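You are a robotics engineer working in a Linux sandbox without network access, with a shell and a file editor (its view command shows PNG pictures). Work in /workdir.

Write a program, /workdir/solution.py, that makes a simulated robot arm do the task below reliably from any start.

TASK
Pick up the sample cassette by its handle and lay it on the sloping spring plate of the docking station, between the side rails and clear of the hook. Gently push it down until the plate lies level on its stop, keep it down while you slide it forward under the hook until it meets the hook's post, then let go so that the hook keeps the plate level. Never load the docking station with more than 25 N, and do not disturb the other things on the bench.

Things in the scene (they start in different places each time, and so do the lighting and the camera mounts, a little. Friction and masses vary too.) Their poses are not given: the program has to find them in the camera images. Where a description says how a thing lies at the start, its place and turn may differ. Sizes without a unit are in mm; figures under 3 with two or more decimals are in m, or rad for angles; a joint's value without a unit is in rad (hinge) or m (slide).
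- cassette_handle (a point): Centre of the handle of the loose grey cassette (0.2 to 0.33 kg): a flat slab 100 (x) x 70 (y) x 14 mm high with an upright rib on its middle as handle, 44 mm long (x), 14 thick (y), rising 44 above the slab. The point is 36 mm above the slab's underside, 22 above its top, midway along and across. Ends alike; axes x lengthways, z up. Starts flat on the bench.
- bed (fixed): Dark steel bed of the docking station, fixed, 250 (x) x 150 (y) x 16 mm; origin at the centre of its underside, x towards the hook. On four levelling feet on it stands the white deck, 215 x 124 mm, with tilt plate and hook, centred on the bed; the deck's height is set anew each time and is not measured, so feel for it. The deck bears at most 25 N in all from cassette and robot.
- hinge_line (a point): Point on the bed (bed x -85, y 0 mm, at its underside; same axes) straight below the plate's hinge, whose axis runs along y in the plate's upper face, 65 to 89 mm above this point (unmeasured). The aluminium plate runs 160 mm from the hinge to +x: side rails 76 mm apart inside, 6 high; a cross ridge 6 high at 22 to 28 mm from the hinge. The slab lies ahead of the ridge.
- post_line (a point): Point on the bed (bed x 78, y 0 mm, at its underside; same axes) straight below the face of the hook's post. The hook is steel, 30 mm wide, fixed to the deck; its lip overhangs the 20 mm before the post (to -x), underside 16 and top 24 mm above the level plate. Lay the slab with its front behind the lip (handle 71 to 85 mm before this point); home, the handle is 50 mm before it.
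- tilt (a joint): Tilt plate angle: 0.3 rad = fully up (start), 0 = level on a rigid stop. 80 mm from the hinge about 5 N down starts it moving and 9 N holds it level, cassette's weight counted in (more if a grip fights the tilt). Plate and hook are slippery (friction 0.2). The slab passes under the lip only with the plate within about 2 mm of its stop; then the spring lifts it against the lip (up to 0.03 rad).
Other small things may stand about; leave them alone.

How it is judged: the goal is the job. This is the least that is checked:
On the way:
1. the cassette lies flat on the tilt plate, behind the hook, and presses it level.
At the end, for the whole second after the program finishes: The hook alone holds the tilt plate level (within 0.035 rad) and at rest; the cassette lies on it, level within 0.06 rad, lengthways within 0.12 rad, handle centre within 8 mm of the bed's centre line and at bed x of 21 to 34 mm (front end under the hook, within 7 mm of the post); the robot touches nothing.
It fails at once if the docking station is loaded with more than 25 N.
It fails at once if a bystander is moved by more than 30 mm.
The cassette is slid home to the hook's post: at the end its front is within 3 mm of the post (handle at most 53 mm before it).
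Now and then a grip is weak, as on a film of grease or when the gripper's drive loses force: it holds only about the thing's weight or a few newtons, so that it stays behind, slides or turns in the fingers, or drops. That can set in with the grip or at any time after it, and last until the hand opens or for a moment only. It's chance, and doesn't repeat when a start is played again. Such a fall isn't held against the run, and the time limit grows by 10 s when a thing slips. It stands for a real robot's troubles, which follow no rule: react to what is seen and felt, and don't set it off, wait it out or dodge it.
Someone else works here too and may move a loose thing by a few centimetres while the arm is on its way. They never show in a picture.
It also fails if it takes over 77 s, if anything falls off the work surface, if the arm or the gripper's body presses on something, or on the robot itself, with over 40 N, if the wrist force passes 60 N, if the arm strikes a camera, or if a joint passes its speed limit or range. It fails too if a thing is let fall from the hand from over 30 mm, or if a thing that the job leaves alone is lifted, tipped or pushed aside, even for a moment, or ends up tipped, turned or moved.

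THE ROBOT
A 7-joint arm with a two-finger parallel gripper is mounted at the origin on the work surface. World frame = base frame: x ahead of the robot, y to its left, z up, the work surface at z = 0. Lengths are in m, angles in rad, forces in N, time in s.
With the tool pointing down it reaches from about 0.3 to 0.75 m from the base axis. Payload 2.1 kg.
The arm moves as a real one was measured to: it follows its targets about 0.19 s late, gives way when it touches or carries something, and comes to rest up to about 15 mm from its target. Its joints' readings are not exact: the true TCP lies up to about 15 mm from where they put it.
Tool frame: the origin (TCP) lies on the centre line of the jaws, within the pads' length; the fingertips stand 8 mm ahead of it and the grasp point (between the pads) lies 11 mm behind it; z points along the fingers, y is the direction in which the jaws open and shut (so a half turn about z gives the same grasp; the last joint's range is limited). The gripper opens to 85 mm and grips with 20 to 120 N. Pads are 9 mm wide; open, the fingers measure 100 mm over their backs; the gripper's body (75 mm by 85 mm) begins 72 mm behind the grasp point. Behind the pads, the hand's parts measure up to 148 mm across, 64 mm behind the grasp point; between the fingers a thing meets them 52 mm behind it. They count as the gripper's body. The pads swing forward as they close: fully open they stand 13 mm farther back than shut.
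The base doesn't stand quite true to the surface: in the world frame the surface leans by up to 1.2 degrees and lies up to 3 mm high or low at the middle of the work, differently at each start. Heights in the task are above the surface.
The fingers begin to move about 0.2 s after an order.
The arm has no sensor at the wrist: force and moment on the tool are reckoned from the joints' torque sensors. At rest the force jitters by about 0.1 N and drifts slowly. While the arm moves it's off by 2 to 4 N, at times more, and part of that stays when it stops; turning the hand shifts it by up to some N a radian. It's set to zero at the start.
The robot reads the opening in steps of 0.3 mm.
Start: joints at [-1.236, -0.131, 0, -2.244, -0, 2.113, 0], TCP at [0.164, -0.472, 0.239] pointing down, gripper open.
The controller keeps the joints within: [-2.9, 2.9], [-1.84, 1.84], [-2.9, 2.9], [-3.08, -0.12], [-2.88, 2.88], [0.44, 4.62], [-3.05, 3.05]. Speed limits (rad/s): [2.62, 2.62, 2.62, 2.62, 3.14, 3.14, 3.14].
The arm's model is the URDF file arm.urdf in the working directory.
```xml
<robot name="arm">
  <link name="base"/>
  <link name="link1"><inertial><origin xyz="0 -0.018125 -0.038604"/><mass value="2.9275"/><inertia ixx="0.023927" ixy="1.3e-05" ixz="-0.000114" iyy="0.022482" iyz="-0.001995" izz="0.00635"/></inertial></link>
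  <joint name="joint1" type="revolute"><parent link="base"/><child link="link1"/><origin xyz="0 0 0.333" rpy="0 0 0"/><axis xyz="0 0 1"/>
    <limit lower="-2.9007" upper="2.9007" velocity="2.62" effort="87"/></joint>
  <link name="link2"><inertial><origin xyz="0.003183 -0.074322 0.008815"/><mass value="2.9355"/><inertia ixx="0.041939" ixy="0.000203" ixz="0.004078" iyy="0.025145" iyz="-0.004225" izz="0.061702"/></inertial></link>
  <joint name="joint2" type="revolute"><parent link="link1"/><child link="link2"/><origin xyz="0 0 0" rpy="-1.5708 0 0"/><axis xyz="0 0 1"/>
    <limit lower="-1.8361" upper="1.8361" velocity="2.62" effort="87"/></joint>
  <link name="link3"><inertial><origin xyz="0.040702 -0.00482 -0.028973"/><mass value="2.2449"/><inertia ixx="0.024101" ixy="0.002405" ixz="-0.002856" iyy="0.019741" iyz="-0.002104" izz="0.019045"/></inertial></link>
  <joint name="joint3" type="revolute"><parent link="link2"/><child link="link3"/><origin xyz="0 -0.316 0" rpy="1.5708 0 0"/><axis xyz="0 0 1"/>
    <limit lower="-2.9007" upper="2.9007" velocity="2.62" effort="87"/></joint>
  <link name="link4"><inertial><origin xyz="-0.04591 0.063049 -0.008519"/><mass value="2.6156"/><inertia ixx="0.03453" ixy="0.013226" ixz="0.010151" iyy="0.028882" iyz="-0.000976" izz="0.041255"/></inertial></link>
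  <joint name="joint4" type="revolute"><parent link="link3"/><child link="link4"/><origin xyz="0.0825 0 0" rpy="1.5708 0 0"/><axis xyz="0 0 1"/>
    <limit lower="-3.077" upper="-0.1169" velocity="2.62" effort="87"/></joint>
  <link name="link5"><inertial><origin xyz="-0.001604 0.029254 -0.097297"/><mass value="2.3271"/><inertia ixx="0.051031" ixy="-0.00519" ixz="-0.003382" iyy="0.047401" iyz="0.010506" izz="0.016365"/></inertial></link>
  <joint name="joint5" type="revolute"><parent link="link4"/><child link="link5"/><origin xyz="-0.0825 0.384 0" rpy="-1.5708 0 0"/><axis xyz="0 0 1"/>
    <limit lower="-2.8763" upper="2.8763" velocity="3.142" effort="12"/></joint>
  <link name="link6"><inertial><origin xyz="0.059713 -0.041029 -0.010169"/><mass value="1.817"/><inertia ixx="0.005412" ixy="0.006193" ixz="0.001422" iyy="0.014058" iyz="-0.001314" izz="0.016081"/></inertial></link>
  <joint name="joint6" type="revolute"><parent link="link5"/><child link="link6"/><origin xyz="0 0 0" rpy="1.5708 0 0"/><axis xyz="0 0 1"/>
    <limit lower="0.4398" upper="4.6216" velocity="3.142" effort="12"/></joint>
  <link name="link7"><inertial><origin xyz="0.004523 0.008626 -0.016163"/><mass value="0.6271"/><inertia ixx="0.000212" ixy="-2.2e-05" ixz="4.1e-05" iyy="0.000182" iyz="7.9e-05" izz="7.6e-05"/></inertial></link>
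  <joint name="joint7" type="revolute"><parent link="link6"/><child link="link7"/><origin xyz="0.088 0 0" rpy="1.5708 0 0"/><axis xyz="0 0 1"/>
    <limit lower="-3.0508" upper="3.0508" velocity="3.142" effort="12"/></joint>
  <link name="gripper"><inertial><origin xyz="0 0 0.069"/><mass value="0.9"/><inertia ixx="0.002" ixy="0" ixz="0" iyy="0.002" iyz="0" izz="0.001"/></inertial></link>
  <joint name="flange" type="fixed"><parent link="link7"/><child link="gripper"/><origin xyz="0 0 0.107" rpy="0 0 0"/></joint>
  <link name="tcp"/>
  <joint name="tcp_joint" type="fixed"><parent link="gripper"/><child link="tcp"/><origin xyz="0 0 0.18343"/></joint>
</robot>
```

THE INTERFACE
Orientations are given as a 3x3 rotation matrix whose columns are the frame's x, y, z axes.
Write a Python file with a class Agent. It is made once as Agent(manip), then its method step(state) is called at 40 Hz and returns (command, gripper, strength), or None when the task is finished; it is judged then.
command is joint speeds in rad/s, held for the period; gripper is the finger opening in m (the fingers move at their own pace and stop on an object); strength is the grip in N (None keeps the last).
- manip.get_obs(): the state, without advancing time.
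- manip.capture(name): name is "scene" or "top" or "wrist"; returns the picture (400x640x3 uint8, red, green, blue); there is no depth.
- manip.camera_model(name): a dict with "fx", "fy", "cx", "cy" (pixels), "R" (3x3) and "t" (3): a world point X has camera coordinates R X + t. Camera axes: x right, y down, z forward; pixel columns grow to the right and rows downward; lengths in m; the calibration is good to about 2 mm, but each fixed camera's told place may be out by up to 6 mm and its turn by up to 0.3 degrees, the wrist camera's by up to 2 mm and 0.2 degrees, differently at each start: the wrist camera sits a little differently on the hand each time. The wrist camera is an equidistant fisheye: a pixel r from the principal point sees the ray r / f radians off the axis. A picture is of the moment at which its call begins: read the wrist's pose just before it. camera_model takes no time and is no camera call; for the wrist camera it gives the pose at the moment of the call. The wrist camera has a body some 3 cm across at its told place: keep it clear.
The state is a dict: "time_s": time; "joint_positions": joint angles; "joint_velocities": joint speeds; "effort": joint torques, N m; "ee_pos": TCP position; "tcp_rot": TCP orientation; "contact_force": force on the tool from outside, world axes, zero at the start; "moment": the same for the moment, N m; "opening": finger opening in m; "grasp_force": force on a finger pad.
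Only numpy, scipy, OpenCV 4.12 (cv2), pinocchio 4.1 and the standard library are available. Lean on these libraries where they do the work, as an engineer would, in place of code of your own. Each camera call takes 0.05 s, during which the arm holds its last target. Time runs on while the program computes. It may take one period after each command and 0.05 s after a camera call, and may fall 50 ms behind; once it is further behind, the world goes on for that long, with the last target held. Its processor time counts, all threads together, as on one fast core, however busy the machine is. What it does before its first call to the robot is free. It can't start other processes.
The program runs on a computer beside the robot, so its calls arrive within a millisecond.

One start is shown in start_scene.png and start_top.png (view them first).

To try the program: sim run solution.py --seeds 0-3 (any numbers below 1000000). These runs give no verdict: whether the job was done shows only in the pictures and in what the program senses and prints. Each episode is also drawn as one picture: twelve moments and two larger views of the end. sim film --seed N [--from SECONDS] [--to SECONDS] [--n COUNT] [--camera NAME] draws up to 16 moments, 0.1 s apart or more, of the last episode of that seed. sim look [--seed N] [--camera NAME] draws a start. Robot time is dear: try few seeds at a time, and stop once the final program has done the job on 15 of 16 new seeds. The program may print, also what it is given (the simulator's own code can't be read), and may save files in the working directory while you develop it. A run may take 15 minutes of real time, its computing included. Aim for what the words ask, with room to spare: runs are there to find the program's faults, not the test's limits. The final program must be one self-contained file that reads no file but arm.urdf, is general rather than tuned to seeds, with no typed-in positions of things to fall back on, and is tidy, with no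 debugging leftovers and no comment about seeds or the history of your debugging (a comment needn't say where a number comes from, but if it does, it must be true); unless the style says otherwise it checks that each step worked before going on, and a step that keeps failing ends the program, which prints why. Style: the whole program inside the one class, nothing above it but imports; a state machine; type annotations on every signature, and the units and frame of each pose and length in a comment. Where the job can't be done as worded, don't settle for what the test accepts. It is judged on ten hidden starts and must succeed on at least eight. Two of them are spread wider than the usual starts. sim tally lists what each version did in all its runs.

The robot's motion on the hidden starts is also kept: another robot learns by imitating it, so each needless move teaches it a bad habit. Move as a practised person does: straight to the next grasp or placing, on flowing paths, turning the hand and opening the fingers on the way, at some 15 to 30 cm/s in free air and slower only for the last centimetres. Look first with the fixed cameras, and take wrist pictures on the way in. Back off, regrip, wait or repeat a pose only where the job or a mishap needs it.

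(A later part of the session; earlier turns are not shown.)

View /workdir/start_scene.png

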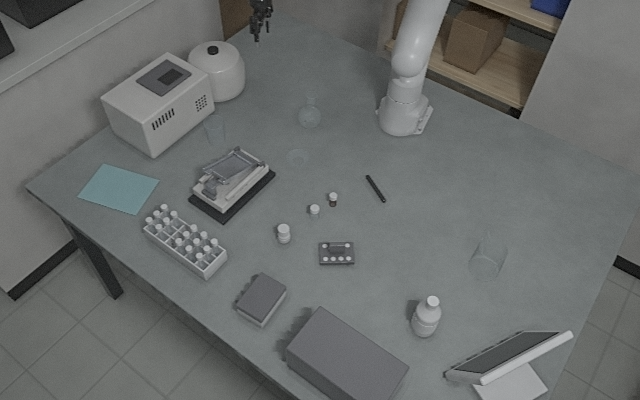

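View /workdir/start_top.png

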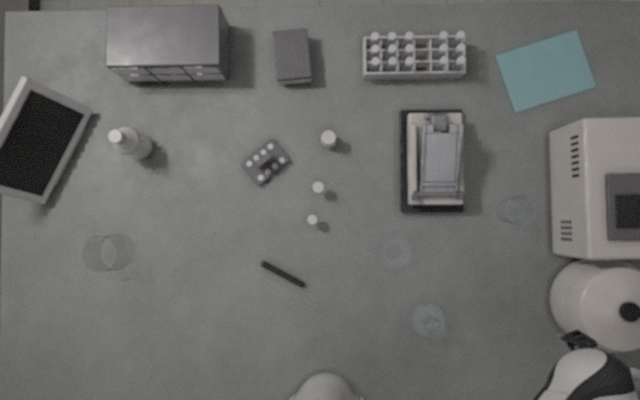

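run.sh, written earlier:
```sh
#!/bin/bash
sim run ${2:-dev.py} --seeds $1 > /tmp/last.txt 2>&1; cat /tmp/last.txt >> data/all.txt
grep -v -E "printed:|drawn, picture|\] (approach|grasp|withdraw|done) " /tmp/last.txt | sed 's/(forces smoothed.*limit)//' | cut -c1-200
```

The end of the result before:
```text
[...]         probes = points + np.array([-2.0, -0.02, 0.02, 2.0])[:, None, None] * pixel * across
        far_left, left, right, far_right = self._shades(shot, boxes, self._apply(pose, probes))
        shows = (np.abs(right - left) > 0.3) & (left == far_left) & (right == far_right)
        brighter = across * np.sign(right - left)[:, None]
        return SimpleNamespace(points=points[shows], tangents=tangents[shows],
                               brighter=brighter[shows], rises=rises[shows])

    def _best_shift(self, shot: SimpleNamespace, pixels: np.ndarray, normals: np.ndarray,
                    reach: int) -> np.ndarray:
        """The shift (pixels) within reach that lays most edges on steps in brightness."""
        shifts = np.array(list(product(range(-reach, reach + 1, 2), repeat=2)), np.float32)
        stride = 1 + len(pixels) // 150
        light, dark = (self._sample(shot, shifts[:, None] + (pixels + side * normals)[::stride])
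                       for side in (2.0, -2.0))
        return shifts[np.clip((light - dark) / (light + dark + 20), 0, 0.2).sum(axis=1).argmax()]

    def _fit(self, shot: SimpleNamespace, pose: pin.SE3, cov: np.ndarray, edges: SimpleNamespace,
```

```bash
cd /workdir && wc -l solution.py && sed -n 1,520p solution.py
```

```bash
cd /workdir && sed -n 520,1100p solution.py; cat run.sh
```

```text
1088 solution.py
from collections import Counter
from collections.abc import Callable, Generator
from itertools import product
from operator import attrgetter
from types import SimpleNamespace
from typing import Any

import cv2
import numpy as np
import pinocchio as pin
from numpy.typing import ArrayLike
from scipy.spatial import KDTree
from scipy.spatial.distance import cdist


class Agent:
    """Docks the sample cassette: a state machine, one generator method per state.

    survey -> approach -> grasp -> carry -> lay -> press -> slide -> release -> withdraw -> done
    After a mishap: search, set_down, let_up, regrip; or failed, with the reason printed.

    Units are m, rad, s and N throughout. A pose is a pin.SE3 (m); "a in b" is frame a
    expressed in frame b. The frames:
      world     the robot's base frame, as the joint readings tell it
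      tool      origin at the TCP, z along the fingers, y across the jaws, camera on the -x side
      bed       origin at the centre of the bed's underside, x towards the hook, z up
      plate     origin on the hinge, x along the plate's upper face, z out of that face
      cassette  origin at the centre of the slab's underside, x lengthways, z up

    The states steer a lead pose, which may turn sharp corners; _drive smooths it and makes
    the soft arm follow. The wrist camera keeps the poses of dock and cassette up to date, so
    that errors of the joint readings and of the camera's mount cancel between the two.
    """

    PERIOD = 0.025  # s
    CAPTURE_TIME = 0.05  # s
    MAX_VISITS = 5  # entries into any one state

    # A model of how the arm follows its target: springs and dampers at the joints
    # (N m/rad, N m s/rad) and at the flange (three in N/m, N s/m, three as for the joints).
    JOINT_SPRING = np.array([40.0, 30.0, 50.0, 25.0, 35.0, 25.0, 10.0])
    JOINT_DAMPER = np.array([6.3, 7.7, 7.7, 6.0, 4.1, 2.1, 1.3])
    FLANGE_SPRING = np.repeat([410.0, 15.4], 3)
    FLANGE_DAMPER = np.repeat([41.0, 2.2], 3)
    JOINT_FRICTION = np.array([0.87, 1.1, 0.76, 0.73, 0.88, 0.84, 0.34])  # N m
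    ROTOR_INERTIA = 0.14  # kg m^2
    TARGET_DELAY = 3.4  # periods from a command to its effect
    SMOOTHING = 16  # periods over which the lead pose is averaged
    MAX_JOINT_SPEED = 1.9  # rad/s

    FAST, CAREFUL, FEELING = 0.25, 0.06, 0.025  # m/s
    ACCELERATION, BRAKING = 0.6, 0.3  # m/s^2
    TURN_RATE, JOINT_RATE = 1.2, 1.4  # rad/s, of the hand and of any joint
    INNER_REACH = 0.3  # m from the base axis
    CLEAR_HEIGHT = 0.19  # m, world z of the TCP that passes over everything on the bench

    # Cassette frame, m. The white discs on the slab were measured in wrist pictures.
    SLAB = np.array([[-0.050, -0.035, 0.0], [0.050, 0.035, 0.014]])
    RIB = np.array([[-0.022, -0.007, 0.014], [0.022, 0.007, 0.058]])
    DISC_PITCH, DISC_RADIUS = 0.022, 0.007
    DISCS = np.array(list(product([-0.033, -0.011, 0.011, 0.033], [-0.022, 0.022], [0.0145])))
    GRIP = pin.SE3(np.diag([1.0, -1.0, -1.0]), np.array([0.0, 0.0, 0.0235]))  # tool in cassette
    WEIGHT = 2.6  # N, nominal
    OPEN = 0.044  # m between the pads
    STRENGTH, FULL_STRENGTH = 70.0, 120.0  # N

    HINGE_X = -0.085  # m, bed frame
    HINGE_HEIGHT, HINGE_SPREAD = 0.077, 0.012  # m, bed frame: middle and half of its range
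    TILT_UP = 0.3  # rad
    NOSE_DOWN = 0.012  # rad beyond level, so that the slab's front edge is sure to be down
    # The cassette's x in the plate frame (m) as laid, with its front at the lip, and at the post.
    LAY_X, LIP_X, HOME_X = 0.085, 0.093, 0.113
    # Loads on the dock, N: sign of contact, what moves the plate when up and when level,
    # what keeps it on its stop, and where to back off.
    TOUCH_LOAD, START_LOAD, LEVEL_LOAD, HOLD_LOAD, MAX_LOAD = 3.0, 5.5, 9.0, 12.0, 19.0

    # What the cameras see, as boxes: low corner, high corner (m), shade (0 black, 1 white,
    # NaN unknown). Sizes that the task does not give were measured in wrist pictures.
    BENCH_SHADE = 0.5
    BED_BOX = ((-0.125, -0.075, 0.0), (0.125, 0.075, 0.016), 0.1)  # bed frame
    DECK_BOXES = (  # bed frame, but z from the hinge
        ((-0.1075, -0.062, -0.045), (0.1075, 0.062, -0.017), 0.9),  # deck
        ((-0.077, 0.049, -0.017), (0.077, 0.0594, -0.001), 0.9),  # kerbs
        ((-0.077, -0.0594, -0.017), (0.077, -0.049, -0.001), 0.9),
        ((-0.077, -0.0489, -0.017), (0.077, 0.0489, -0.001), 0.45),  # shady trough between them
        ((-0.097, 0.0475, -0.017), (-0.077, 0.0573, 0.005), 0.45),  # hinge blocks
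        ((-0.097, -0.0573, -0.017), (-0.077, -0.0475, 0.005), 0.45),
        ((0.058, -0.025, -0.017), (0.100, 0.025, 0.024), np.nan),  # hook
    )
    PLATE_BOX = ((-0.005, -0.0425, -0.006), (0.161, 0.0425, 0.0065), np.nan)  # plate frame

    def __init__(self, manip: Any) -> None:
        cv2.setNumThreads(1)
        self.manip = manip
        self.arm = pin.buildModelFromUrdf("arm.urdf")
        self.arm_data = self.arm.createData()
        self.tcp_frame = self.arm.getFrameId("tcp")
        self.flange_frame = self.arm.getFrameId("gripper")
        self.window = np.hanning(self.SMOOTHING + 2)[1:-1]
        self.window /= self.window.sum()
        self.disc_edges = self._disc_edges()

        self.states: dict[str, Callable[[], Generator[None, None, str]]] = {
            "survey": self._survey, "approach": self._approach, "grasp": self._grasp,
            "carry": self._carry, "lay": self._lay, "press": self._press, "slide": self._slide,
            "release": self._release, "withdraw": self._withdraw, "search": self._search,
            "set_down": self._set_down, "let_up": self._let_up, "regrip": self._regrip,
        }
        self.state = "survey"
        self.activity = self._survey()
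        self.visits: Counter[str] = Counter()
        self.finding = ""  # the latest mishap, or the outcome

        self.dock = pin.SE3.Identity()  # bed in world
        self.hinge_height = self.HINGE_HEIGHT  # m, bed frame
        self.felt_height = 0.0  # m by which touch corrects that height
        self.dock_known = SimpleNamespace()  # bed in world, hinge height (m) and cov, as trusted
        self.dock_locked = False  # whether the latest wrist picture fitted the dock well
        self.tilt = self.TILT_UP  # rad, the plate's angle
        self.cassette = pin.SE3.Identity()  # cassette in world, where it last lay
        self.held = self.GRIP.inverse()  # cassette in tool, now
        self.gripped = self.GRIP.inverse()  # cassette in tool, as it was gripped

        obs = manip.get_obs()
        self.now = self.lead_time = obs["time_s"]  # s
        self.forces = np.zeros((12, 3))  # N, world axes, the latest readings
        self.tare = np.zeros(3)  # N, world axes, reading with the cassette hanging free
        self._sense(obs)
        self.next_picture = self.now  # s
        self.picture_due = False

        self.lead = self.hand.copy()  # tool in world
        self.lead_speed = 0.0  # m/s
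        self.push = np.zeros(3)  # N, world axes, that the hand is to exert
        self.load_trim = 0.0  # N
        self.yielding = np.zeros((0, 3))  # world directions left to the contact
        self.target = self.joints.copy()  # rad, the controller's joint target
        # The latest lead poses as joints (rad), each with its push (N, world axes).
        self.trail = np.tile(np.r_[self.joints, self.push], (self.SMOOTHING + 5, 1))
        self.torque_trim = np.zeros(7)  # N m
        self.straying = 0.0  # m, of the TCP from its path
        self.opening, self.strength = self.OPEN, self.STRENGTH  # m, N

    def step(self, state: dict[str, Any]) -> tuple[np.ndarray, float, float] | None:
        """Run the current state for one period, passing on to the next when it returns."""
        self._sense(state)
        self.forces = np.vstack([self.forces[1:], state["contact_force"]])
        while self.state in self.states:
            try:
                next(self.activity)
                return self._drive(), self.opening, self.strength
            except StopIteration as finished:
                self._enter(finished.value)
        print(f"{self.now:.1f} s: {self.state}: {self.finding}")
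        return None

    def _enter(self, name: str) -> None:
        self.visits[name] += 1
        if self.visits[name] > self.MAX_VISITS:
            self.finding = f"'{name}' was tried {self.MAX_VISITS} times; last, {self.finding}"
            name = "failed"
        self.state = name
        if name in self.states:
            self.activity = self.states[name]()

    def _mishap(self, trouble: str, next_state: str) -> str:
        self.finding = trouble
        if next_state != "failed":
            print(f"{self.now:.1f} s: {trouble} -> {next_state}")
        return next_state

    # ---------------------------------------------------------------- states

    def _survey(self) -> Generator[None, None, str]:
        """Find dock and cassette with the fixed cameras."""
        top, scene = self._shoot("top"), self._shoot("scene")
        if not self._find_dock(top, scene):
            yield
            return self._mishap("the docking station is not to be seen", "survey")
        if not (self._find_cassette(top) or self._find_cassette(scene)):
            yield
            return self._mishap("the cassette is not to be seen", "survey")
        return "approach"

    def _approach(self) -> Generator[None, None, str]:
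        """Swing over and down to the handle, following the cassette in wrist pictures."""
        self.opening, self.strength = self.OPEN, self.STRENGTH
        self._choose_end()
        offsets = self._route_to_handle()  # m, world axes
        seen = self.now  # s
        deadline = self.now + 10.0
        while self.now < deadline:
            distance, turn = self._difference(self.hand, self.cassette * self.GRIP)  # m, rad
            if distance < 0.004 and turn < 0.03:
                return "grasp"
            if distance < 0.08 and self.straying > 0.01:
                self._halt()
                return self._mishap("the fingers met something", "search")
            if distance > 0.3:
                seen = self.now
            elif shot := self._watch(0.2):
                before = self.cassette  # cassette in world
                if self._track_cassette(shot):
                    seen = self.now
                shift, turn = self._difference(before, self.cassette)
                if len(offsets) == 1 and (shift > 0.012 or turn > 0.25):
                    return self._mishap("the cassette was moved", "approach")
            if len(offsets) == 1 and self.now - seen > 0.7:
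                return self._mishap("the cassette is not where it was", "search")
            self._travel(self.cassette * self.GRIP, offsets, 0.01, self.CAREFUL)
            yield
        return self._mishap("the hand did not reach the handle", "search")

    def _grasp(self) -> Generator[None, None, str]:
        """Close on the rib, check the grip and see how the cassette sits in it."""
        self.opening, self.strength = 0.0, self.STRENGTH
        unloaded = self.forces.mean(axis=0)  # N, world axes
        deadline = self.now + 1.5
        while self.now < deadline and self.obs["grasp_force"] < 0.6 * self.STRENGTH:
            if self.obs["opening"] < 0.016:
                deadline = min(deadline, self.now + 0.2)
            self._travel(self.cassette * self.GRIP, [np.zeros(3)], 0.0, self.CAREFUL)
            yield
        if self._lost() or self.obs["opening"] > 0.018:
            return self._mishap("the fingers missed the handle", "search")
        if not self._track_cassette(self._shoot("wrist")):
            return self._mishap("the cassette is not to be seen in the hand", "search")
        self.held = self.gripped = self.hand.actInv(self.cassette)
        if self._slipped():
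            return self._mishap("the grip has no force", "regrip")
        self.lead = self.hand.copy()
        if not self.visits["carry"]:
            self._level_dock()
        if self._seated(self.cassette) or self._hooked(self.cassette):
            self.tare = unloaded - [0.0, 0.0, self.WEIGHT]
            return "press"
        return "carry"

    def _carry(self) -> Generator[None, None, str]:
        """Lift, pass over the bench and sink to just above the sloping plate, parallel to it."""
        self.push = np.array([0.0, 0.0, self.WEIGHT])
        self.tilt, self.felt_height = self.TILT_UP, 0.0
        offsets = self._route_to_plate()  # m, world axes
        legs = len(offsets)
        deadline = self.now + 10.0
        while self.now < deadline:
            if shot := self._watch(0.25):
                self._track_both(shot)
            if self._lost():
                return self._mishap("the cassette slipped out of the hand", "search")
            if self._slipped():
                self.strength = self.FULL_STRENGTH
                carried = self.cassette.actInv(self.hand.translation)  # m, from where it lay
                if np.linalg.norm(carried[:2]) < 0.05 and not self._over_dock():
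                    return self._mishap("the cassette slides in the grip", "set_down")
            arrived = self._travel(self._tool_on_plate(self.LAY_X), offsets, 0.005, 0.04,
                                   turn=len(offsets) < legs)
            if arrived and self.dock_locked:
                return "lay"
            yield
        return self._mishap("the wrist camera does not make out the docking station", "failed")

    def _lay(self) -> Generator[None, None, str]:
        """Sink along the plate's normal, once lined up with the rails, until the plate is felt."""
        height = self._plate().actInv(self.lead * self.held).translation[2]  # m, plate frame
        deadline = self.now + 6.0
        while height > -0.02 and self.now < deadline:
            if shot := self._watch(0.25):
                self._track_both(shot)
            if self._lost():
                return self._mishap("the cassette slipped out of the hand", "search")
            on_plate = self._plate().actInv(self.hand * self.held)  # cassette in plate
            x, y, gap = on_plate.translation  # m
            _, pitch, yaw = pin.rpy.matrixToRpy(on_plate.rotation)
            clear = gap - self.SLAB[1, 0] * abs(pitch) > 0.008  # of rails and ridge
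            if clear:
                self.tare = self.forces[-6:].mean(axis=0)
            stopped = np.linalg.norm(self.velocity) < 0.015
            touching = self._load() > (self.TOUCH_LOAD if stopped else self.START_LOAD + 1.0)
            if self._slipped() and (touching or gap < 0.001):
                return self._mishap("the cassette has shifted in the grip", "regrip")
            if touching:
                self._halt()
                if not self._seated(self.hand * self.held) or gap > 0.0045:
                    return self._mishap("the cassette is not between the rails", "carry")
                self.felt_height = gap
                return "press"
            lined_up = (self.dock_locked and abs(x - self.LAY_X) < 0.005
                        and abs(y) + self.SLAB[1, 0] * abs(yaw) < 0.0025)
            if lined_up or not clear or height > 0.009:
                height -= self.FEELING * self._elapsed()
            self.lead = self._tool_on_plate(self.LAY_X, height)
            yield
        self._halt()
        return self._mishap("the plate was not felt", "carry")

    def _press(self) -> Generator[None, None, str]:
        """Turn with the plate about its hinge, bearing on it, until it is on its stop."""
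        tilt = self._tilt_under(self.hand * self.held)  # rad, of the lead pose
        x = self._slid(self.hand)  # m, plate frame, of the lead pose
        end_x = x if self._hooked(self.hand * self.held) else self.LAY_X
        down_for = 0.0  # s since the lead pose passed level
        while down_for < 2.5:
            if shot := self._watch(0.3):
                self._track_both(shot)
            if self._lost():
                return self._mishap("the cassette slipped out of the hand", "search")
            if self._load() > self.MAX_LOAD:
                return self._mishap("the plate resists", "let_up")
            on_stop = (self._load() > self.LEVEL_LOAD + 1.0 and abs(self.velocity[2]) < 0.004
                       and self._tilt_under(self.hand * self.held) < 0.04)
            if down_for > 0.35 and on_stop:
                return "slide"
            elapsed = self._elapsed()
            rate = np.interp(tilt, [0.02, 0.1], [0.1, 0.25])  # rad/s
            tilt = max(tilt - rate * elapsed, self._end_tilt())
            x += np.clip(end_x - x, -0.01 * elapsed, 0.01 * elapsed)
            down_for += elapsed * (tilt <= 0.0)
            load = np.interp(tilt, [0.0, self.TILT_UP], [self.LEVEL_LOAD, self.START_LOAD])
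            self._bear(tilt, x, self.HOLD_LOAD if down_for else load)
            yield
        return self._mishap("the plate did not come down to its stop", "let_up")

    def _slide(self) -> Generator[None, None, str]:
        """Keep the plate down and slide forward until the post is felt."""
        x = self._slid(self.hand)  # m, plate frame, of the lead pose
        ahead = self.dock.rotation[:, 0]
        start_force = self.forces[-4:].mean(axis=0)  # N, world axes
        start_held = self.held  # cassette in tool
        at_post = False
        while x < self.HOME_X + 0.022:
            if shot := self._watch(0.25):
                self._track_both(shot)
            if self._lost():
                return self._mishap("the cassette slipped out of the hand", "search")
            resistance = (start_force - self.forces[-3:].mean(axis=0)) @ ahead  # N
            reached = self._slid(self.hand)  # m, plate frame
            stalled = self.velocity @ ahead < 0.004
            at_post = stalled and reached > self.HOME_X - 0.002 and resistance > 4.0
            jammed = resistance > 9.0 or x - reached > 0.022 or self._load() > self.MAX_LOAD
            slipping = abs(self.held.translation[0] - start_held.translation[0]) > 0.005
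            if at_post or jammed or slipping:
                break
            x += self.FEELING * self._elapsed()
            self._bear(self._end_tilt(), x, self.HOLD_LOAD, sliding=True)
            yield
        self._halt()
        yield
        self._track_both(self._shoot("wrist"))
        reached = self._slid(self.hand)  # m, plate frame
        if reached > self.HOME_X - (0.002 if at_post else 0.001):
            return "release"
        trouble = f"the cassette stopped {1000 * (self.HOME_X - reached):.0f} mm short of the post"
        return self._mishap(trouble, "regrip" if reached > self.LIP_X + 0.003 else "let_up")

    def _release(self) -> Generator[None, None, str]:
        """Ease off, so that the hook takes over, and open the fingers."""
        yield from self._let_go()
        if self.obs["opening"] < 0.025:
            return self._mishap("the fingers do not open", "release")
        return "withdraw"

    def _withdraw(self) -> Generator[None, None, str]:
        """Rise clear of the handle and check in a picture that the job is done."""
        goal = self.lead.copy()  # tool in world
        offsets = [0.07 * self.dock.rotation[:, 2]]  # m, world axes
        while not self._travel(goal, offsets, 0.0, self.CAREFUL):
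            yield
        yield from self._wait(0.35)
        shot = self._shoot("wrist")
        if not self._track_cassette(shot):
            return self._mishap("the cassette is not to be seen on the dock", "search")
        self._track_dock(shot, self.cassette)
        self.tilt = self._tilt_under(self.cassette)
        x, y, _ = self._plate().actInv(self.cassette).translation  # m, plate frame
        self.finding = (f"the cassette lies {1000 * (self.HOME_X - x):.1f} mm from the post and "
                        f"{1000 * y:.1f} mm off centre, the plate at {self.tilt:.3f} rad")
        if self._hooked(self.cassette) and self.tilt < 0.06 and x > self.HOME_X - 0.0022:
            return "done"
        return self._mishap(self.finding, "approach")

    def _search(self) -> Generator[None, None, str]:
        """Stop, open the hand and find the cassette anew, rising for a better view if need be."""
        self._halt()
        self.push, self.yielding = np.zeros(3), np.zeros((0, 3))
        self.opening, self.tilt = self.OPEN, self.TILT_UP
        for rise in (0.0, 0.07, 0.07):  # m, world z
            goal, offsets = self.lead.copy(), [np.array([0.0, 0.0, rise])]  # tool in world
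            while not self._travel(goal, offsets, 0.0, self.CAREFUL):
                yield
            yield from self._wait(0.5)
            for camera in ("wrist", "top", "scene"):
                if self._find_cassette(self._shoot(camera)):
                    return "approach"
                yield
        return self._mishap("the cassette is not to be seen lying handle up", "failed")

    def _set_down(self) -> Generator[None, None, str]:
        """Put a sliding cassette back where it lay, before it falls."""
        height = self.cassette.actInv(self.hand * self.held).translation[2]  # m above its place
        offsets = [np.array([0.0, 0.0, z]) for z in (height, -0.002)]  # m, world axes
        deadline = self.now + 3.0
        while self.now < deadline:
            if shot := self._watch(0.15):
                self._track_both(shot)
            if self._lost():
                return self._mishap("the cassette slipped out of the hand", "search")
            if self.cassette.actInv(self.hand * self.held).translation[2] < 0.002:
                break
            self._travel(self._tool_holding(self.cassette), offsets, 0.015, 0.05)
            yield
        return "regrip"

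    def _let_up(self) -> Generator[None, None, str]:
        """Draw back from the lip and let the plate rise under the hand."""
        start_tilt = self._tilt_under(self.hand * self.held)  # rad
        start_x = self._slid(self.hand)  # m, plate frame
        began = self.now
        while (time := self.now - began) < 2.3:
            if shot := self._watch(0.3):
                self._track_both(shot)
            if self._lost():
                return self._mishap("the cassette slipped out of the hand", "search")
            if time > 1.5 and self.tilt < 0.04:  # the lip holds it down
                break
            x = np.interp(time, [0.0, 0.5], [start_x, self.LAY_X])
            tilt = np.interp(time, [0.6, 1.9], [start_tilt, self.TILT_UP])
            self._bear(tilt, x, np.interp(time, [0.5, 0.7, 1.9], [self.LEVEL_LOAD + 1, 7.0, 3.0]))
            yield
        return "regrip"

    def _regrip(self) -> Generator[None, None, str]:
        """Let go of the cassette where it rests and shift the open fingers to a fresh grip."""
        yield from self._let_go()
        yield from self._wait(0.3)
        if not self._track_cassette(self._shoot("wrist")):
            return self._mishap("the cassette is not where it was let go", "search")
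        goal, offsets = self.cassette * self.GRIP, [np.zeros(3)]  # tool in world
        sideways = self.cassette.actInv(self.hand.translation)[1]  # m, cassette frame
        if abs(sideways) > 0.012 or self._difference(self.hand, goal)[0] > 0.03:
            return "approach"
        deadline = self.now + 3.0
        while self.now < deadline:
            shift, turn = self._difference(self.hand, goal)
            if shift < 0.003 and turn < 0.03:
                return "grasp"
            self._travel(goal, offsets, 0.0, self.CAREFUL)
            yield
        return self._mishap("the hand did not reach the handle", "search")

    def _let_go(self) -> Generator[None, None, None]:
        """Stop, take the force off the cassette and open the fingers."""
        self._halt()
        self.lead = self.lead * self._pose([0.0, 0.0, -0.002])  # m, tool frame: off the slab
        self.push, self.yielding = np.zeros(3), np.zeros((0, 3))
        yield from self._wait(0.2)
        self.cassette = self.hand * self.held
        self.opening = self.OPEN
        deadline = self.now + 1.0
        while self.obs["opening"] < 0.025 and self.now < deadline:
            yield

    # ---------------------------------------------------------------- geometry and checks

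    @staticmethod
    def _pose(position: ArrayLike, pitch: float = 0.0, yaw: float = 0.0) -> pin.SE3:
        """A pose at position (m) with its x axis raised by pitch and turned by yaw (rad)."""
        return pin.SE3(pin.rpy.rpyToMatrix(0.0, -pitch, yaw), np.array(position, float))

    @staticmethod
    def _difference(first: pin.SE3, second: pin.SE3) -> tuple[float, float]:
        """Distance (m) and angle (rad) between two poses."""
        step = first.actInv(second)
        return np.linalg.norm(step.translation), np.linalg.norm(pin.log3(step.rotation))

    def _plate(self, tilt: float | None = None) -> pin.SE3:
        """Plate in world at a tilt (rad), by default its present one."""
        hinge = [self.HINGE_X, 0.0, self.hinge_height + self.felt_height]  # m, bed frame
        return self.dock * self._pose(hinge, self.tilt if tilt is None else tilt)

    def _tool_holding(self, cassette: pin.SE3) -> pin.SE3:
        """Tool in world for the cassette in world. A turn in the grip is made up for only so
        far, since a cassette that swings freely would never follow."""
        turn = pin.log3(self.gripped.rotation.T @ self.held.rotation)
        turn *= 0.2 / max(np.linalg.norm(turn), 0.2)
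        held = pin.SE3(self.gripped.rotation @ pin.exp3(turn), self.held.translation)
        return cassette * held.inverse()

    def _tool_on_plate(self, x: float, z: float = 0.0, tilt: float | None = None) -> pin.SE3:
        """Tool in world that holds the cassette at x, z (m) in the plate frame."""
        return self._tool_holding(self._plate(tilt) * self._pose([x, 0.0, z]))

    def _route_to_handle(self) -> list[np.ndarray]:
        """Offsets (m, world axes) from the grasp that lead to it, the last along the rib."""
        goal = self.cassette.act(self.GRIP.translation)  # m, world
        start = self.lead.translation - goal
        up, side = self.cassette.rotation[:, 2], start * [1, 1, 0]
        distance, above = np.linalg.norm(side), start @ up
        if above < 0.05:
            return [start + (0.06 - above) * up, 0.06 * up, np.zeros(3)]
        if distance < 0.15:
            return [max(above - 0.02 * (distance < 0.05), 0.05) * up, np.zeros(3)]
        over = 0.09 * side / distance + [0, 0, max(self.CLEAR_HEIGHT - goal[2], 0.1)]
        route = [over, 0.08 * up, np.zeros(3)]
        line = goal + np.linspace(start, over, 21)  # m, world
        radii = np.hypot(line[:, 0], line[:, 1])  # m from the base axis
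        if radii.min() < self.INNER_REACH:
            stretch = 1.05 * self.INNER_REACH / radii.min()
            route.insert(0, line[radii.argmin()] * [stretch, stretch, 1.0] - goal)
        return route

    def _route_to_plate(self) -> list[np.ndarray]:
        """Offsets (m, world axes) from the laying pose: up, over vials and dock, and down."""
        start = self.lead.translation - self._tool_on_plate(self.LAY_X).translation
        normal, side = self._plate().rotation[:, 2], start * [1, 1, 0]
        distance = np.linalg.norm(side)
        if distance < 0.03:
            return [start + 0.02 * normal, 0.02 * normal]
        height = np.interp(distance, [0.17, 0.35], [0.06, 0.02])
        lifted = side + [0, 0, max(height, start[2] + 0.03)]
```

```text
        lifted = side + [0, 0, max(height, start[2] + 0.03)]
        over = [away * side / distance + [0, 0, 0.07] for away in (0.12, 0.04) if away < distance]
        return [lifted, *over, 0.045 * normal, 0.02 * normal]

    def _tilt_under(self, cassette: pin.SE3) -> float:
        """The plate's angle (rad) that a cassette (in world) lying on it implies."""
        x, _, z = self._plate(0.0).actInv(cassette).translation  # m, level plate's frame
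        return float(np.clip(np.arctan2(z, x), 0.0, self.TILT_UP))

    def _end_tilt(self) -> float:
        """The cassette's angle (rad) for the slide: nose down, and more so after a jam."""
        return -self.NOSE_DOWN * min(1 + self.visits["let_up"], 3)

    def _slid(self, tool: pin.SE3) -> float:
        """Distance (m) of the held cassette from the hinge, with the tool (in world) there."""
        return float(np.hypot(*self._plate(0.0).actInv(tool * self.held).translation[::2]))

    def _seated(self, cassette: pin.SE3) -> bool:
        """Whether a cassette (in world) lies on the plate between ridge, rails and post."""
        on_plate = self._plate(self._tilt_under(cassette)).actInv(cassette)
        x, y, z = on_plate.translation  # m, plate frame
        return (0.075 < x < self.HOME_X + 0.004 and abs(y) < 0.0045 and abs(z) < 0.0045
                and np.linalg.norm(pin.log3(on_plate.rotation)) < 0.09)

    def _hooked(self, cassette: pin.SE3) -> bool:
        """Whether the front of a cassette (in world) may be under the hook's lip."""
        x, y, z = self._plate(0.0).actInv(cassette).translation  # m, level plate's frame
        return self.LIP_X - 0.002 < x < self.HOME_X + 0.01 and abs(y) < 0.015 and abs(z) < 0.01

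    def _over_dock(self) -> bool:
        """Whether the TCP is over the bed or its margin (m, bed frame)."""
        return np.all(np.abs(self.dock.actInv(self.hand.translation)[:2]) < [0.15, 0.1])

    def _lost(self) -> bool:
        """Whether the fingers have closed further (m) than the rib would let them."""
        return self.obs["opening"] < 0.008

    def _slipped(self) -> bool:
        """Whether the cassette has moved in the hand (m, rad) or the grip lacks force."""
        shift, turn = self._difference(self.gripped, self.held)
        return shift > 0.005 or turn > 0.1 or self.obs["grasp_force"] < 0.3 * self.STRENGTH

    def _load(self) -> float:
        """Force (N) with which the cassette bears on the plate, along the plate's normal."""
        return (self.forces[-3:].mean(axis=0) - self.tare) @ self._plate().rotation[:, 2]

    def _choose_end(self) -> None:
        """The ends are alike: call that one the front which needs the least turning of the
        hand, to grasp and then to dock, within the last joint's range."""
        def turning(cassette: pin.SE3) -> float:
            heading = self.joints[0] - self.joints[6]  # rad, world yaw of the tool, unwrapped
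            total = 0.0
            for pose, weight in ((cassette, 1.0), (self.dock, 1.5)):
                turn = np.angle(complex(*pose.rotation[:2, 0]) / np.exp(1j * heading))
                heading += turn
                last_joint = np.angle(complex(*pose.translation[:2])) - heading
                total += weight * abs(turn) + 100.0 * max(abs(last_joint) - 2.6, 0.0)
            return total

        self.cassette = min(self.cassette, self.cassette * self._pose([0, 0, 0], yaw=np.pi),
                            key=turning)

    # ---------------------------------------------------------------- motion

    def _sense(self, obs: dict[str, Any]) -> None:
        self.obs, self.now = obs, obs["time_s"]
        self.joints = np.array(obs["joint_positions"])  # rad
        self.hand = pin.SE3(np.array(obs["tcp_rot"]), np.array(obs["ee_pos"]))  # tool in world
        jacobian = self._jacobian(self.joints, self.tcp_frame)
        self.velocity = jacobian[:3] @ obs["joint_velocities"]  # m/s, TCP in world axes

    def _jacobian(self, joints: np.ndarray, frame: int) -> np.ndarray:
        return pin.computeFrameJacobian(self.arm, self.arm_data, joints, frame,
                                        pin.LOCAL_WORLD_ALIGNED)

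    def _elapsed(self) -> float:
        """Time (s) by which the lead pose is to move on; a long stall is not made up for."""
        return float(np.clip(self.now - self.lead_time, self.PERIOD, 3 * self.PERIOD))

    def _wait(self, duration: float) -> Generator[None, None, None]:
        end = self.now + duration
        while self.now < end:
            yield

    def _halt(self) -> None:
        """Stop: at once where the hand is if it moves slowly, else by coasting to the lead."""
        self.lead_speed = 0.0
        if np.linalg.norm(self.velocity) < 0.1:
            self.lead = self.hand.copy()
            self.trail[:, :7] = self.joints

    def _travel(self, goal: pin.SE3, offsets: list[np.ndarray], slow_zone: float,
                slow_speed: float, turn: bool = True) -> bool:
        """Move the lead pose one step along a route and say whether it has reached its end.

        The route runs through offsets (m, world axes) from goal (tool in world); those passed
        are removed. The hand has the goal's orientation before the last leg, and covers the
        last slow_zone (m) at slow_speed (m/s).
        """
        points = np.array([self.lead.translation, *(goal.translation + o for o in offsets)])
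        legs = np.linalg.norm(np.diff(points, axis=0), axis=1)
        spin = pin.log3(self.lead.rotation.T @ goal.rotation) * turn
        angle = max(np.linalg.norm(spin), 1e-9)
        turning_room = max(legs[:-1].sum() - 0.03, legs[0] / 2) if len(legs) > 1 else legs[0] / 2
        braking = np.sqrt(slow_speed**2 + 2 * self.BRAKING * max(legs.sum() - slow_zone, 0))
        elapsed = self._elapsed()
        joint_rate = np.abs(self.trail[-1, :7] - self.trail[-2, :7]).max() / self.PERIOD + 1e-9
        self.lead_speed = min(self.FAST, braking, self.lead_speed + self.ACCELERATION * elapsed,
                              max(self.TURN_RATE * turning_room / angle, self.FEELING),
                              max(self.lead_speed * self.JOINT_RATE / joint_rate, 0.6 * self.FAST))
        stride = self.lead_speed * elapsed
        share = min(stride / max(turning_room, stride), self.TURN_RATE * elapsed / angle)
        marks = np.r_[0.0, np.cumsum(legs)]
        position = np.array([np.interp(stride, marks, axis) for axis in points.T])
        self.lead = pin.SE3(self.lead.rotation @ pin.exp3(share * spin), position)
        del offsets[:np.count_nonzero(marks[1:-1] <= stride)]
        return stride >= marks[-1]

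    def _bear(self, tilt: float, x: float, load: float, sliding: bool = False) -> None:
        """Lead the cassette to x (m, plate frame) at a tilt (rad), bearing with load (N)."""
        self.tilt = self._tilt_under(self.hand * self.held)
        self.lead = self._tool_on_plate(x, tilt=tilt)
        along, _, normal = self._plate(tilt).rotation.T
        self.yielding = np.array([normal, along] if sliding else [normal])
        if load >= self.HOLD_LOAD:
            change = 1.2 * (load - self._load()) * self._elapsed()
            self.load_trim = float(np.clip(self.load_trim + change, -3.0, 3.0))
        else:
            self.load_trim = 0.0
        friction = 0.2 * load * along if sliding else 0.0
        self.push = [0.0, 0.0, self.WEIGHT] - (load + self.load_trim) * normal + friction

    def _inverse_kinematics(self, tool: pin.SE3, joints: np.ndarray) -> np.ndarray:
        """Joints near the given ones for the tool in world, the elbow kept upright."""
        for _ in range(3):
            jacobian = np.vstack([self._jacobian(joints, self.tcp_frame), np.eye(7)[2]])
            pin.framesForwardKinematics(self.arm, self.arm_data, joints)
            pose = self.arm_data.oMf[self.tcp_frame]  # tool in world
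            error = np.r_[tool.translation - pose.translation,
                          pin.log3(tool.rotation @ pose.rotation.T), -joints[2]]
            change = np.linalg.solve(jacobian.T @ jacobian + 1e-4 * np.eye(7), jacobian.T @ error)
            joints = np.clip(joints + change, self.arm.lowerPositionLimit + 0.1,
                             self.arm.upperPositionLimit - 0.1)
        return joints

    def _drive(self) -> np.ndarray:
        """Joint speeds that stretch the arm's springs just enough to follow the smoothed lead."""
        elapsed, self.lead_time = self._elapsed(), self.now
        newest = np.r_[self._inverse_kinematics(self.lead, self.trail[-1, :7]), self.push]
        rows = np.linspace(self.trail[-1], newest, round(elapsed / self.PERIOD) + 1)[1:]
        self.trail = np.vstack([self.trail[len(rows):], rows])
        recent = np.lib.stride_tricks.sliding_window_view(self.trail, self.SMOOTHING, 0)
        smooth = (recent @ self.window)[::-1]  # newest first, a period apart
        joints, push = smooth[0, :7], smooth[0, 7:]
        speeds = (joints - smooth[1, :7]) / self.PERIOD
        accelerations = np.diff(smooth[:3, :7], 2, axis=0)[0] / self.PERIOD**2

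        flange = self._jacobian(self.joints, self.flange_frame)
        tcp = self._jacobian(self.joints, self.tcp_frame)
        spring = np.diag(self.JOINT_SPRING) + flange.T * self.FLANGE_SPRING @ flange
        damper = np.diag(self.JOINT_DAMPER) + flange.T * self.FLANGE_DAMPER @ flange
        mass = pin.crba(self.arm, self.arm_data, self.joints) + self.ROTOR_INERTIA * np.eye(7)

        whole, part = divmod(self.TARGET_DELAY, 1)
        error = [1 - part, part] @ smooth[int(whole):int(whole) + 2, :7] - self.joints
        self.straying = np.linalg.norm(tcp[:3] @ error)
        given = self.yielding.T @ self.yielding @ tcp[:3] @ error  # m, world axes
        error -= np.linalg.pinv(tcp)[:, :3] @ given
        if not len(self.yielding):
            self.torque_trim = np.clip(self.torque_trim + 1.5 * elapsed * spring @ error,
                                       -self.JOINT_FRICTION, self.JOINT_FRICTION)
        friction = 0.9 * self.JOINT_FRICTION * np.tanh((speeds + 4.0 * error) / 0.02)
        torque = (damper @ speeds + mass @ accelerations + friction + self.torque_trim
                  + tcp[:3].T @ push)
        # The target stands still during a picture, so it is sent half that time ahead.
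        ahead = self.picture_due * self.CAPTURE_TIME / 2 * speeds
        wanted = joints + ahead + 0.3 * error + np.linalg.solve(spring, torque)
        command = (wanted - self.target) / self.PERIOD
        command /= max(1.0, np.abs(command).max() / self.MAX_JOINT_SPEED)
        self.target += command * self.PERIOD
        return command

    # ---------------------------------------------------------------- pictures

    def _shoot(self, camera: str) -> SimpleNamespace:
        """A grey picture with its camera's model (world in camera) and the tool in world."""
        model, hand = self.manip.camera_model(camera), self.hand
        grey = cv2.cvtColor(self.manip.capture(camera), cv2.COLOR_RGB2GRAY).astype(np.float32)
        self._sense(self.manip.get_obs())
        self.picture_due = False
        return SimpleNamespace(
            grey=cv2.GaussianBlur(grey, (0, 0), 0.7), hand=hand, wrist=camera == "wrist",
            view=pin.SE3(np.array(model["R"]), np.array(model["t"])),
            focal=np.array([model["fx"], model["fy"]]), centre=np.array([model["cx"], model["cy"]]))

    def _watch(self, interval: float) -> SimpleNamespace | None:
        """A wrist picture every interval (s), announced to _drive a period beforehand."""
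        if self.picture_due:
            self.next_picture = self.now + interval - self.PERIOD
            return self._shoot("wrist")
        self.picture_due = self.now >= self.next_picture
        return None

    @staticmethod
    def _apply(pose: pin.SE3, points: np.ndarray) -> np.ndarray:
        return points @ pose.rotation.T + pose.translation

    def _project(self, shot: SimpleNamespace, pose: pin.SE3, points: np.ndarray) -> np.ndarray:
        """Pixels of points (m) given in a frame whose pose in world is pose."""
        rays = self._apply(shot.view * pose, points)
        if shot.wrist:
            off_axis = np.hypot(rays[..., 0], rays[..., 1]) + 1e-9
            scale = np.arctan2(off_axis, rays[..., 2]) / off_axis
        else:
            scale = 1.0 / rays[..., 2]
        return shot.centre + shot.focal * rays[..., :2] * scale[..., None]

    @staticmethod
    def _sample(shot: SimpleNamespace, pixels: np.ndarray) -> np.ndarray:
        return cv2.remap(shot.grey, pixels.astype(np.float32), None, cv2.INTER_LINEAR,
                         borderMode=cv2.BORDER_REPLICATE)

    def _plan_view(self, shot: SimpleNamespace, height: float,
                   cell: float) -> tuple[np.ndarray, np.ndarray]:
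        """Log brightness of the bench ahead, seen as a plane at a height (m, world z), on a grid
        of cell (m) with world x down the rows and y along them; and the grid's world origin."""
        low, high = np.array([0.1, -0.65]), np.array([0.95, 0.65])  # m, world x y
        if shot.wrist:
            low, high = shot.hand.translation[:2] - 0.25, shot.hand.translation[:2] + 0.25
        coarse = 4
        axes = [np.arange(a, b, coarse * cell) + (coarse - 1) / 2 * cell for a, b in zip(low, high)]
        grid = np.stack(np.meshgrid(*axes, [height], indexing="ij"), axis=-1)[:, :, 0]
        pixels = self._project(shot, pin.SE3.Identity(), grid).astype(np.float32)
        pixels = cv2.resize(pixels, None, fx=coarse, fy=coarse, interpolation=cv2.INTER_LINEAR)
        return np.log(self._sample(shot, pixels) + 10.0), low

    # ---------------------------------------------------------------- models and fitting

    def _hand_boxes(self, shot: SimpleNamespace) -> list[tuple]:
        """What of the hand hides things from the wrist camera: (pose in world, low, high, shade)."""
        if not shot.wrist:
            return []
        inner = self.obs["opening"] / 2 - 0.001  # m, tool frame
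        outer = inner + 0.014
        return [(shot.hand, (-0.008, inner, -0.04), (0.008, outer, 0.009), np.nan),
                (shot.hand, (-0.008, -outer, -0.04), (0.008, -inner, 0.009), np.nan),
                (shot.hand, (-0.016, -0.08, -0.12), (0.04, 0.08, -0.04), np.nan)]

    def _shades(self, shot: SimpleNamespace, boxes: list[tuple], points: np.ndarray) -> np.ndarray:
        """Shade of the first box that the camera sees towards each point (m, world)."""
        eye = shot.view.inverse().translation
        rays = points - eye
        nearest = np.full(points.shape[:-1], np.inf)
        shades = np.full(points.shape[:-1], self.BENCH_SHADE)
        for pose, low, high, shade in boxes:
            slopes = np.moveaxis(rays @ pose.rotation, -1, 0) + 1e-12
            origin = pose.actInv(eye)
            near, far = ((np.array(c) - origin)[:, None, None] / slopes for c in (low, high))
            entry = np.minimum(near, far).max(axis=0)
            hit = (entry < np.maximum(near, far).min(axis=0)) & (entry < nearest) & (entry > 0)
< truncated lines 261-332 >
...= np.zeros(7) if start is None else start

        def project(values: np.ndarray, step: np.ndarray | float = 0.0) -> np.ndarray:
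            points = edges.points + values[6] * edges.rises + 1e-4 * step
            return self._project(shot, pose * pin.exp6(values[:6]), points)

        pixels = project(unknowns)
        inside = np.all((pixels > 4) & (pixels < np.array(shot.grey.shape[::-1]) - 5), axis=1)
        if inside.sum() < 24:
            return None
        along, brighter = (project(unknowns, d) - pixels for d in (edges.tangents, edges.brighter))
        normals = along[:, ::-1] * [1, -1] / np.linalg.norm(along, axis=1, keepdims=True)
        normals *= np.sign(np.sum(normals * brighter, axis=1, keepdims=True))
        pixels = pixels + self._best_shift(shot, pixels[inside], normals[inside], reach)
        for span in (6, 4, 3):  # pixels
            misfit, found = self._find_steps(shot, pixels, normals, span)
            found &= inside
            base = project(unknowns)
            jacobian = np.stack([np.sum((project(unknowns + 1e-5 * e) - base) * normals, axis=1)
                                 for e in np.eye(7)], axis=1) / 1e-5
            wanted = misfit + np.sum((pixels - base) * normals, axis=1) + jacobian @ unknowns
            for tolerance in span * np.array([0.5, 0.35, 0.25, 0.2]):  # pixels, Cauchy weights
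                weighted = jacobian.T * found / (1 + (misfit / tolerance)**2) / noise**2
                information = weighted @ jacobian + np.linalg.inv(cov)
                unknowns = np.linalg.solve(information, weighted @ wanted)
                misfit = wanted - jacobian @ unknowns
            pixels = project(unknowns)
        count = np.count_nonzero(found & (np.abs(misfit) < 1.0))
        return SimpleNamespace(pose=pose * pin.exp6(unknowns[:6]), rise=unknowns[6],
                               unknowns=unknowns, cov=np.linalg.inv(information),
                               share=count / inside.sum(), merit=count**2 / inside.sum())

    def _find_steps(self, shot: SimpleNamespace, pixels: np.ndarray, normals: np.ndarray,
                    span: int) -> tuple[np.ndarray, np.ndarray]:
        """How far (pixels) along each normal the picture steps up, and whether it does."""
        offsets = np.arange(-span - 1.0, span + 2.0)
        profiles = self._sample(shot, pixels[:, None] + offsets[:, None] * normals[:, None])
        slopes = np.gradient(profiles, axis=1) / (profiles.mean(axis=1, keepdims=True) + 10)
        peak = 1 + np.argmax((slopes / (1 + (offsets / span)**2))[:, 1:-1], axis=1)
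        left, middle, right = (slopes[np.arange(len(peak)), peak + k] for k in (-1, 0, 1))
        found = (middle > 0.02) & (middle > left) & (middle > right)
        fraction = 0.5 * (right - left) / np.where(found, 2 * middle - left - right, np.inf)
        return offsets[peak] + fraction, found

    @staticmethod
    def _spread(shift: float, lean: float, turn: float, rise: float = 1e-6) -> np.ndarray:
        """Covariance for _fit from deviations of place (m), lean and turn (rad) and rise (m)."""
        return np.diag(np.array([shift, shift, shift, lean, lean, turn, rise])**2)

    # ---------------------------------------------------------------- finding and tracking

    def _find_dock(self, top: SimpleNamespace, scene: SimpleNamespace) -> bool:
        """Place the dock from above, and judge the deck's height from the side."""
        poses, scores = self._dock_candidates(top)
        shares, poses = zip(*(self._fit_dock_from_above(top, pose) for pose in poses))
        best = np.argmax(scores * shares)
        if shares[best] < 0.25:
            return False
        pose = poses[best]  # bed in world
        if self._hinge_contrast(top, pose) < 0:
            pose = pose * self._pose([0, 0, 0], yaw=np.pi)
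        _, self.dock = self._fit_dock_from_above(top, pose)
        fit = self._fit(scene, self.dock, self._spread(0.01, 0.01, 0.02, self.HINGE_SPREAD),
                        self._dock_edges(scene, self.dock, self.HINGE_HEIGHT, None), 6, 2.0)
        if fit is not None and fit.share > 0.6:
            rise = np.clip(fit.rise, -self.HINGE_SPREAD, self.HINGE_SPREAD)  # m
            self.hinge_height = self.HINGE_HEIGHT + rise
        self.dock_known = SimpleNamespace(pose=self.dock, height=self.hinge_height,
                                          cov=self._spread(0.012, 0.02, 0.02, 0.004))
        return True

    def _dock_candidates(self, top: SimpleNamespace) -> tuple[list[pin.SE3], np.ndarray]:
        """Beds in world, either way round, scored by how much lighter the deck's rim is there
        than both the bed's rim and what shows just outside the deck."""
        cell, radius = 0.006, 22  # m, cells
        at_deck, origin = self._plan_view(top, 0.066, cell)
        at_bed, _ = self._plan_view(top, self.BED_BOX[1][2], cell)
        offsets = np.moveaxis(np.mgrid[-radius:radius + 1, -radius:radius + 1], 0, -1) * cell
        rims = (  # plan view, inner and outer half sizes (m, bed frame)
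            (at_deck, (0.090, 0.046), (0.1075, 0.062)),
            (at_deck, (0.109, 0.063), (0.121, 0.075)),
            (at_bed, (0.110, 0.063), (0.125, 0.075)),
        )
        yaws, scores = np.arange(0, np.pi, np.pi / 24), []
        for yaw in yaws:
            local = np.abs(offsets @ pin.rpy.rpyToMatrix(0, 0, yaw)[:2, :2])
            means = []
            for plan, inner, outer in rims:
                rim = np.all(local < outer, axis=-1) & ~np.all(local < inner, axis=-1)
                means.append(cv2.matchTemplate(plan, np.float32(rim / rim.sum()), cv2.TM_CCORR))
            scores.append(means[0] - np.maximum(means[1], means[2]))
        best, best_yaw = np.max(scores, axis=0), yaws[np.argmax(scores, axis=0)]
        peaks = best == cv2.dilate(best, np.ones((11, 11)))
        places = origin + (np.argwhere(peaks) + radius) * cell  # m, world x y
        order = np.argsort(-best[peaks])[:4]
        poses = [self._pose([*places[i], 0.0], yaw=best_yaw[peaks][i]) for i in order]
        return poses, best[peaks][order]

    def _fit_dock_from_above(self, top: SimpleNamespace, pose: pin.SE3) -> tuple[float, pin.SE3]:
        """The share of the dock's edges found near pose, and the bed in world on the bench."""
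        fit = self._fit(top, pose, self._spread(0.01, 0.005, 0.1, self.HINGE_SPREAD),
                        self._dock_edges(top, pose, self.HINGE_HEIGHT, None), 4, 2.0)
        if fit is None:
            return 0.0, pose
        eye, middle = top.view.inverse().translation, np.array([0.0, 0.0, 0.04])  # m, world; bed
        sight = fit.pose.act(middle) - eye
        place = eye + sight * (middle[2] - eye[2]) / sight[2] - middle
        return fit.share, self._pose(place, yaw=pin.rpy.matrixToRpy(fit.pose.rotation)[2])

    def _hinge_contrast(self, top: SimpleNamespace, pose: pin.SE3) -> float:
        """Positive if the bed (in world) is the right way round: at the hinge the deck has dark
        corners and a light middle, at the hook the reverse."""
        x, y = np.meshgrid([-0.096, -0.090, -0.084], [-0.052, 0.052, -0.006, 0.006])
        x[2:] -= 0.009  # m, bed frame: two spots on the hinge blocks, two behind the hinge
        rear = np.stack([x, y, np.full_like(x, self.HINGE_HEIGHT - 0.005)], axis=-1)
        rear_shade, front_shade = (np.log(self._sample(top, self._project(top, pose, end)) + 10)
                                   for end in (rear, rear * [-1, 1, 1]))
        return float((front_shade - rear_shade).mean(axis=1) @ [1, 1, -0.5, -0.5])

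    def _track_dock(self, shot: SimpleNamespace, cassette: pin.SE3) -> None:
        """Update the dock from a wrist picture in which the cassette (in world) hides part.

        A view from aside only steers the hand; one from straight above is also remembered.
        """
        aside = np.linalg.norm(self.dock.actInv(shot.hand.translation)[:2])  # m
        if aside > 0.17:
            return
        known = self.dock_known
        cov = known.cov + self._spread(0.0015, 0.002, 0.002)  # the joint readings' error drifts
        fits = []
        starts = [(self.dock, self.hinge_height, 6)]  # bed in world, m, pixels
        if not self.dock_locked:
            starts.append((known.pose, known.height, 24))
        for pose, height, reach in starts:
            edges = self._dock_edges(shot, pose, known.height, cassette)
            start = np.r_[pin.log6(known.pose.actInv(pose)).vector, height - known.height]
            fits.append(self._fit(shot, known.pose, cov, edges, reach, 2.5, start))
        rough = max(filter(None, fits), key=attrgetter("merit"), default=None)
        fit = rough and self._fit(shot, known.pose, cov,
                                  self._dock_edges(shot, rough.pose, known.height, cassette),
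                                  0, 2.5, rough.unknowns)
        seen = fit is not None and fit.share > 0.5
        self.dock_locked = seen and aside < 0.05
        if seen:
            self.dock, self.hinge_height = fit.pose, known.height + fit.rise
        if self.dock_locked:
            known.pose, known.height, known.cov = self.dock, self.hinge_height, fit.cov

    def _level_dock(self) -> None:
        """Until it is seen closely, take the dock to stand on the plane the cassette lies on."""
        if self.cassette.translation[2] < 0.03 and self.cassette.rotation[2, 2] > np.cos(0.07):
            lean = pin.Quaternion.FromTwoVectors(self.dock.rotation[:, 2],
                                                 self.cassette.rotation[:, 2]).matrix()
            place = np.r_[self.dock.translation[:2], self.cassette.translation[2]]
            self.dock = self.dock_known.pose = pin.SE3(lean @ self.dock.rotation, place)

    def _fit_cassette(self, shot: SimpleNamespace, guesses: list[pin.SE3], cov: np.ndarray,
                      reach: int) -> pin.SE3 | None:
        """The best of the cassette's poses in world that fit near the guesses, if any does."""
        fits = [self._fit(shot, pose, cov, self._cassette_edges(shot, pose), reach, 0.4)
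                for pose in guesses]
        fits = [fit for fit in fits if fit is not None and fit.share > 0.7]
        return max(fits, key=attrgetter("merit")).pose if fits else None

    def _spot_cassette(self, shot: SimpleNamespace, height: float, like: pin.SE3) -> pin.SE3 | None:
        """Search a picture for the two rows of discs on a cassette at about a height (m, world
        z). Its pose in world has the same end forward as the pose given."""
        cell = 0.002  # m
        ring = cv2.circle(np.zeros((13, 13), np.uint8), (6, 6), 6, 1)
        plan, origin = self._plan_view(shot, height + self.DISCS[0, 2], cell)
        plan = cv2.GaussianBlur(plan, (0, 0), 1.0)
        contrast = cv2.GaussianBlur(np.maximum(plan - cv2.dilate(plan, ring), 0), (0, 0), 1.5)
        peaks = (contrast > 0.04) & (contrast == cv2.dilate(contrast, np.ones((7, 7))))
        eye = shot.view.inverse().translation
        cov = self._spread(0.02, 0.2, 0.1) if shot.wrist else self._spread(0.0003, 0.003, 0.1)
        guesses = []
        for place, yaw, scale in self._disc_patterns(origin + np.argwhere(peaks) * cell):
            middle = np.r_[place, height + self.DISCS[0, 2]]
            if shot.wrist:
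                middle = eye + (middle - eye) / scale
            backwards = like.rotation[:2, 0] @ [np.cos(yaw), np.sin(yaw)] < 0
            pose = self._pose(middle - [0, 0, self.DISCS[0, 2]], yaw=yaw + np.pi * backwards)
            if rough := self._fit(shot, pose, cov, self._cassette_edges(shot, pose), 0, 0.4):
                guesses.append(rough.pose)
        pose = self._fit_cassette(shot, guesses, cov, 0)
        return pose if pose is not None and pose.rotation[2, 2] > 0.75 else None

    def _find_cassette(self, shot: SimpleNamespace) -> bool:
        """Find the lying cassette on the bench or, with the wrist camera, also up on the dock."""
        for height in (0.0, 0.05, 0.1) if shot.wrist else (0.0,):  # m, world z
            if (pose := self._spot_cassette(shot, height, self.cassette)) is not None:
                self.cassette = pose
                return True
        return False

    def _track_cassette(self, shot: SimpleNamespace) -> bool:
        """Update the lying cassette from a wrist picture, minding that its discs also fit
        fairly well one pitch along."""
        cov = self._spread(0.01, 0.02, 0.05)
        pose = self._fit_cassette(shot, [self.cassette], cov, 10)
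        if pose is not None:
            guesses = [pose * self._pose([k * self.DISC_PITCH, 0, 0]) for k in (-1, 0, 1)]
            pose = self._fit_cassette(shot, guesses, cov, 0)
        if pose is None:
            pose = self._spot_cassette(shot, self.cassette.translation[2], self.cassette)
        if pose is not None:
            self.cassette = pose
        return pose is not None

    def _track_both(self, shot: SimpleNamespace) -> None:
        """Update the cassette in the hand, and the dock, from a wrist picture."""
        expected = shot.hand * self.held  # cassette in world
        pose = self._fit_cassette(shot, [expected], self._spread(0.005, 0.05, 0.02), 12)
        if pose is None:
            pose = self._spot_cassette(shot, expected.translation[2] - 0.015, expected)
        if pose is not None and self._difference(pose, expected)[0] < 0.05:
            self.held = shot.hand.actInv(pose)
        self._track_dock(shot, shot.hand * self.held)

    def _disc_patterns(self, spots: np.ndarray) -> list[tuple[np.ndarray, float, float]]:
        """The best few placings of the discs on spots (m, world x y): place, yaw and scale."""
        if len(spots) < 4:
            return []
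        tree, discs = KDTree(spots), self.DISCS[:, :2] @ [1, 1j]
        spacing = cdist(spots, spots) / self.DISC_PITCH
        pairs = spots[np.argwhere(np.abs(spacing - 1) < 0.25)] @ [1, 1j]
        turns = (pairs[:, 1] - pairs[:, 0])[:, None, None] / self.DISC_PITCH
        guesses = (pairs[:, :1, None] + turns * (discs - discs[:6, None])).reshape(-1, len(discs))
        distances, nearest = tree.query(np.stack([guesses.real, guesses.imag], axis=-1))
        matched = distances < 0.007
        patterns = []
        for index in np.argsort(np.minimum(distances, 0.01).sum(axis=1))[:12]:
            if matched[index].sum() >= 4:
                turn, place = np.polyfit(discs[matched[index]],
                                         spots[nearest[index, matched[index]]] @ [1, 1j], 1)
                if all(abs(place - complex(*known[0])) > 0.005 for known in patterns):
                    patterns.append((np.array([place.real, place.imag]), np.angle(turn), abs(turn)))
        return patterns[:3]
#!/bin/bash
sim run ${2:-dev.py} --seeds $1 > /tmp/last.txt 2>&1; cat /tmp/last.txt >> data/all.txt
grep -v -E "printed:|drawn, picture|\] (approach|grasp|withdraw|done) " /tmp/last.txt | sed 's/(forces smoothed.*limit)//' | cut -c1-200
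```

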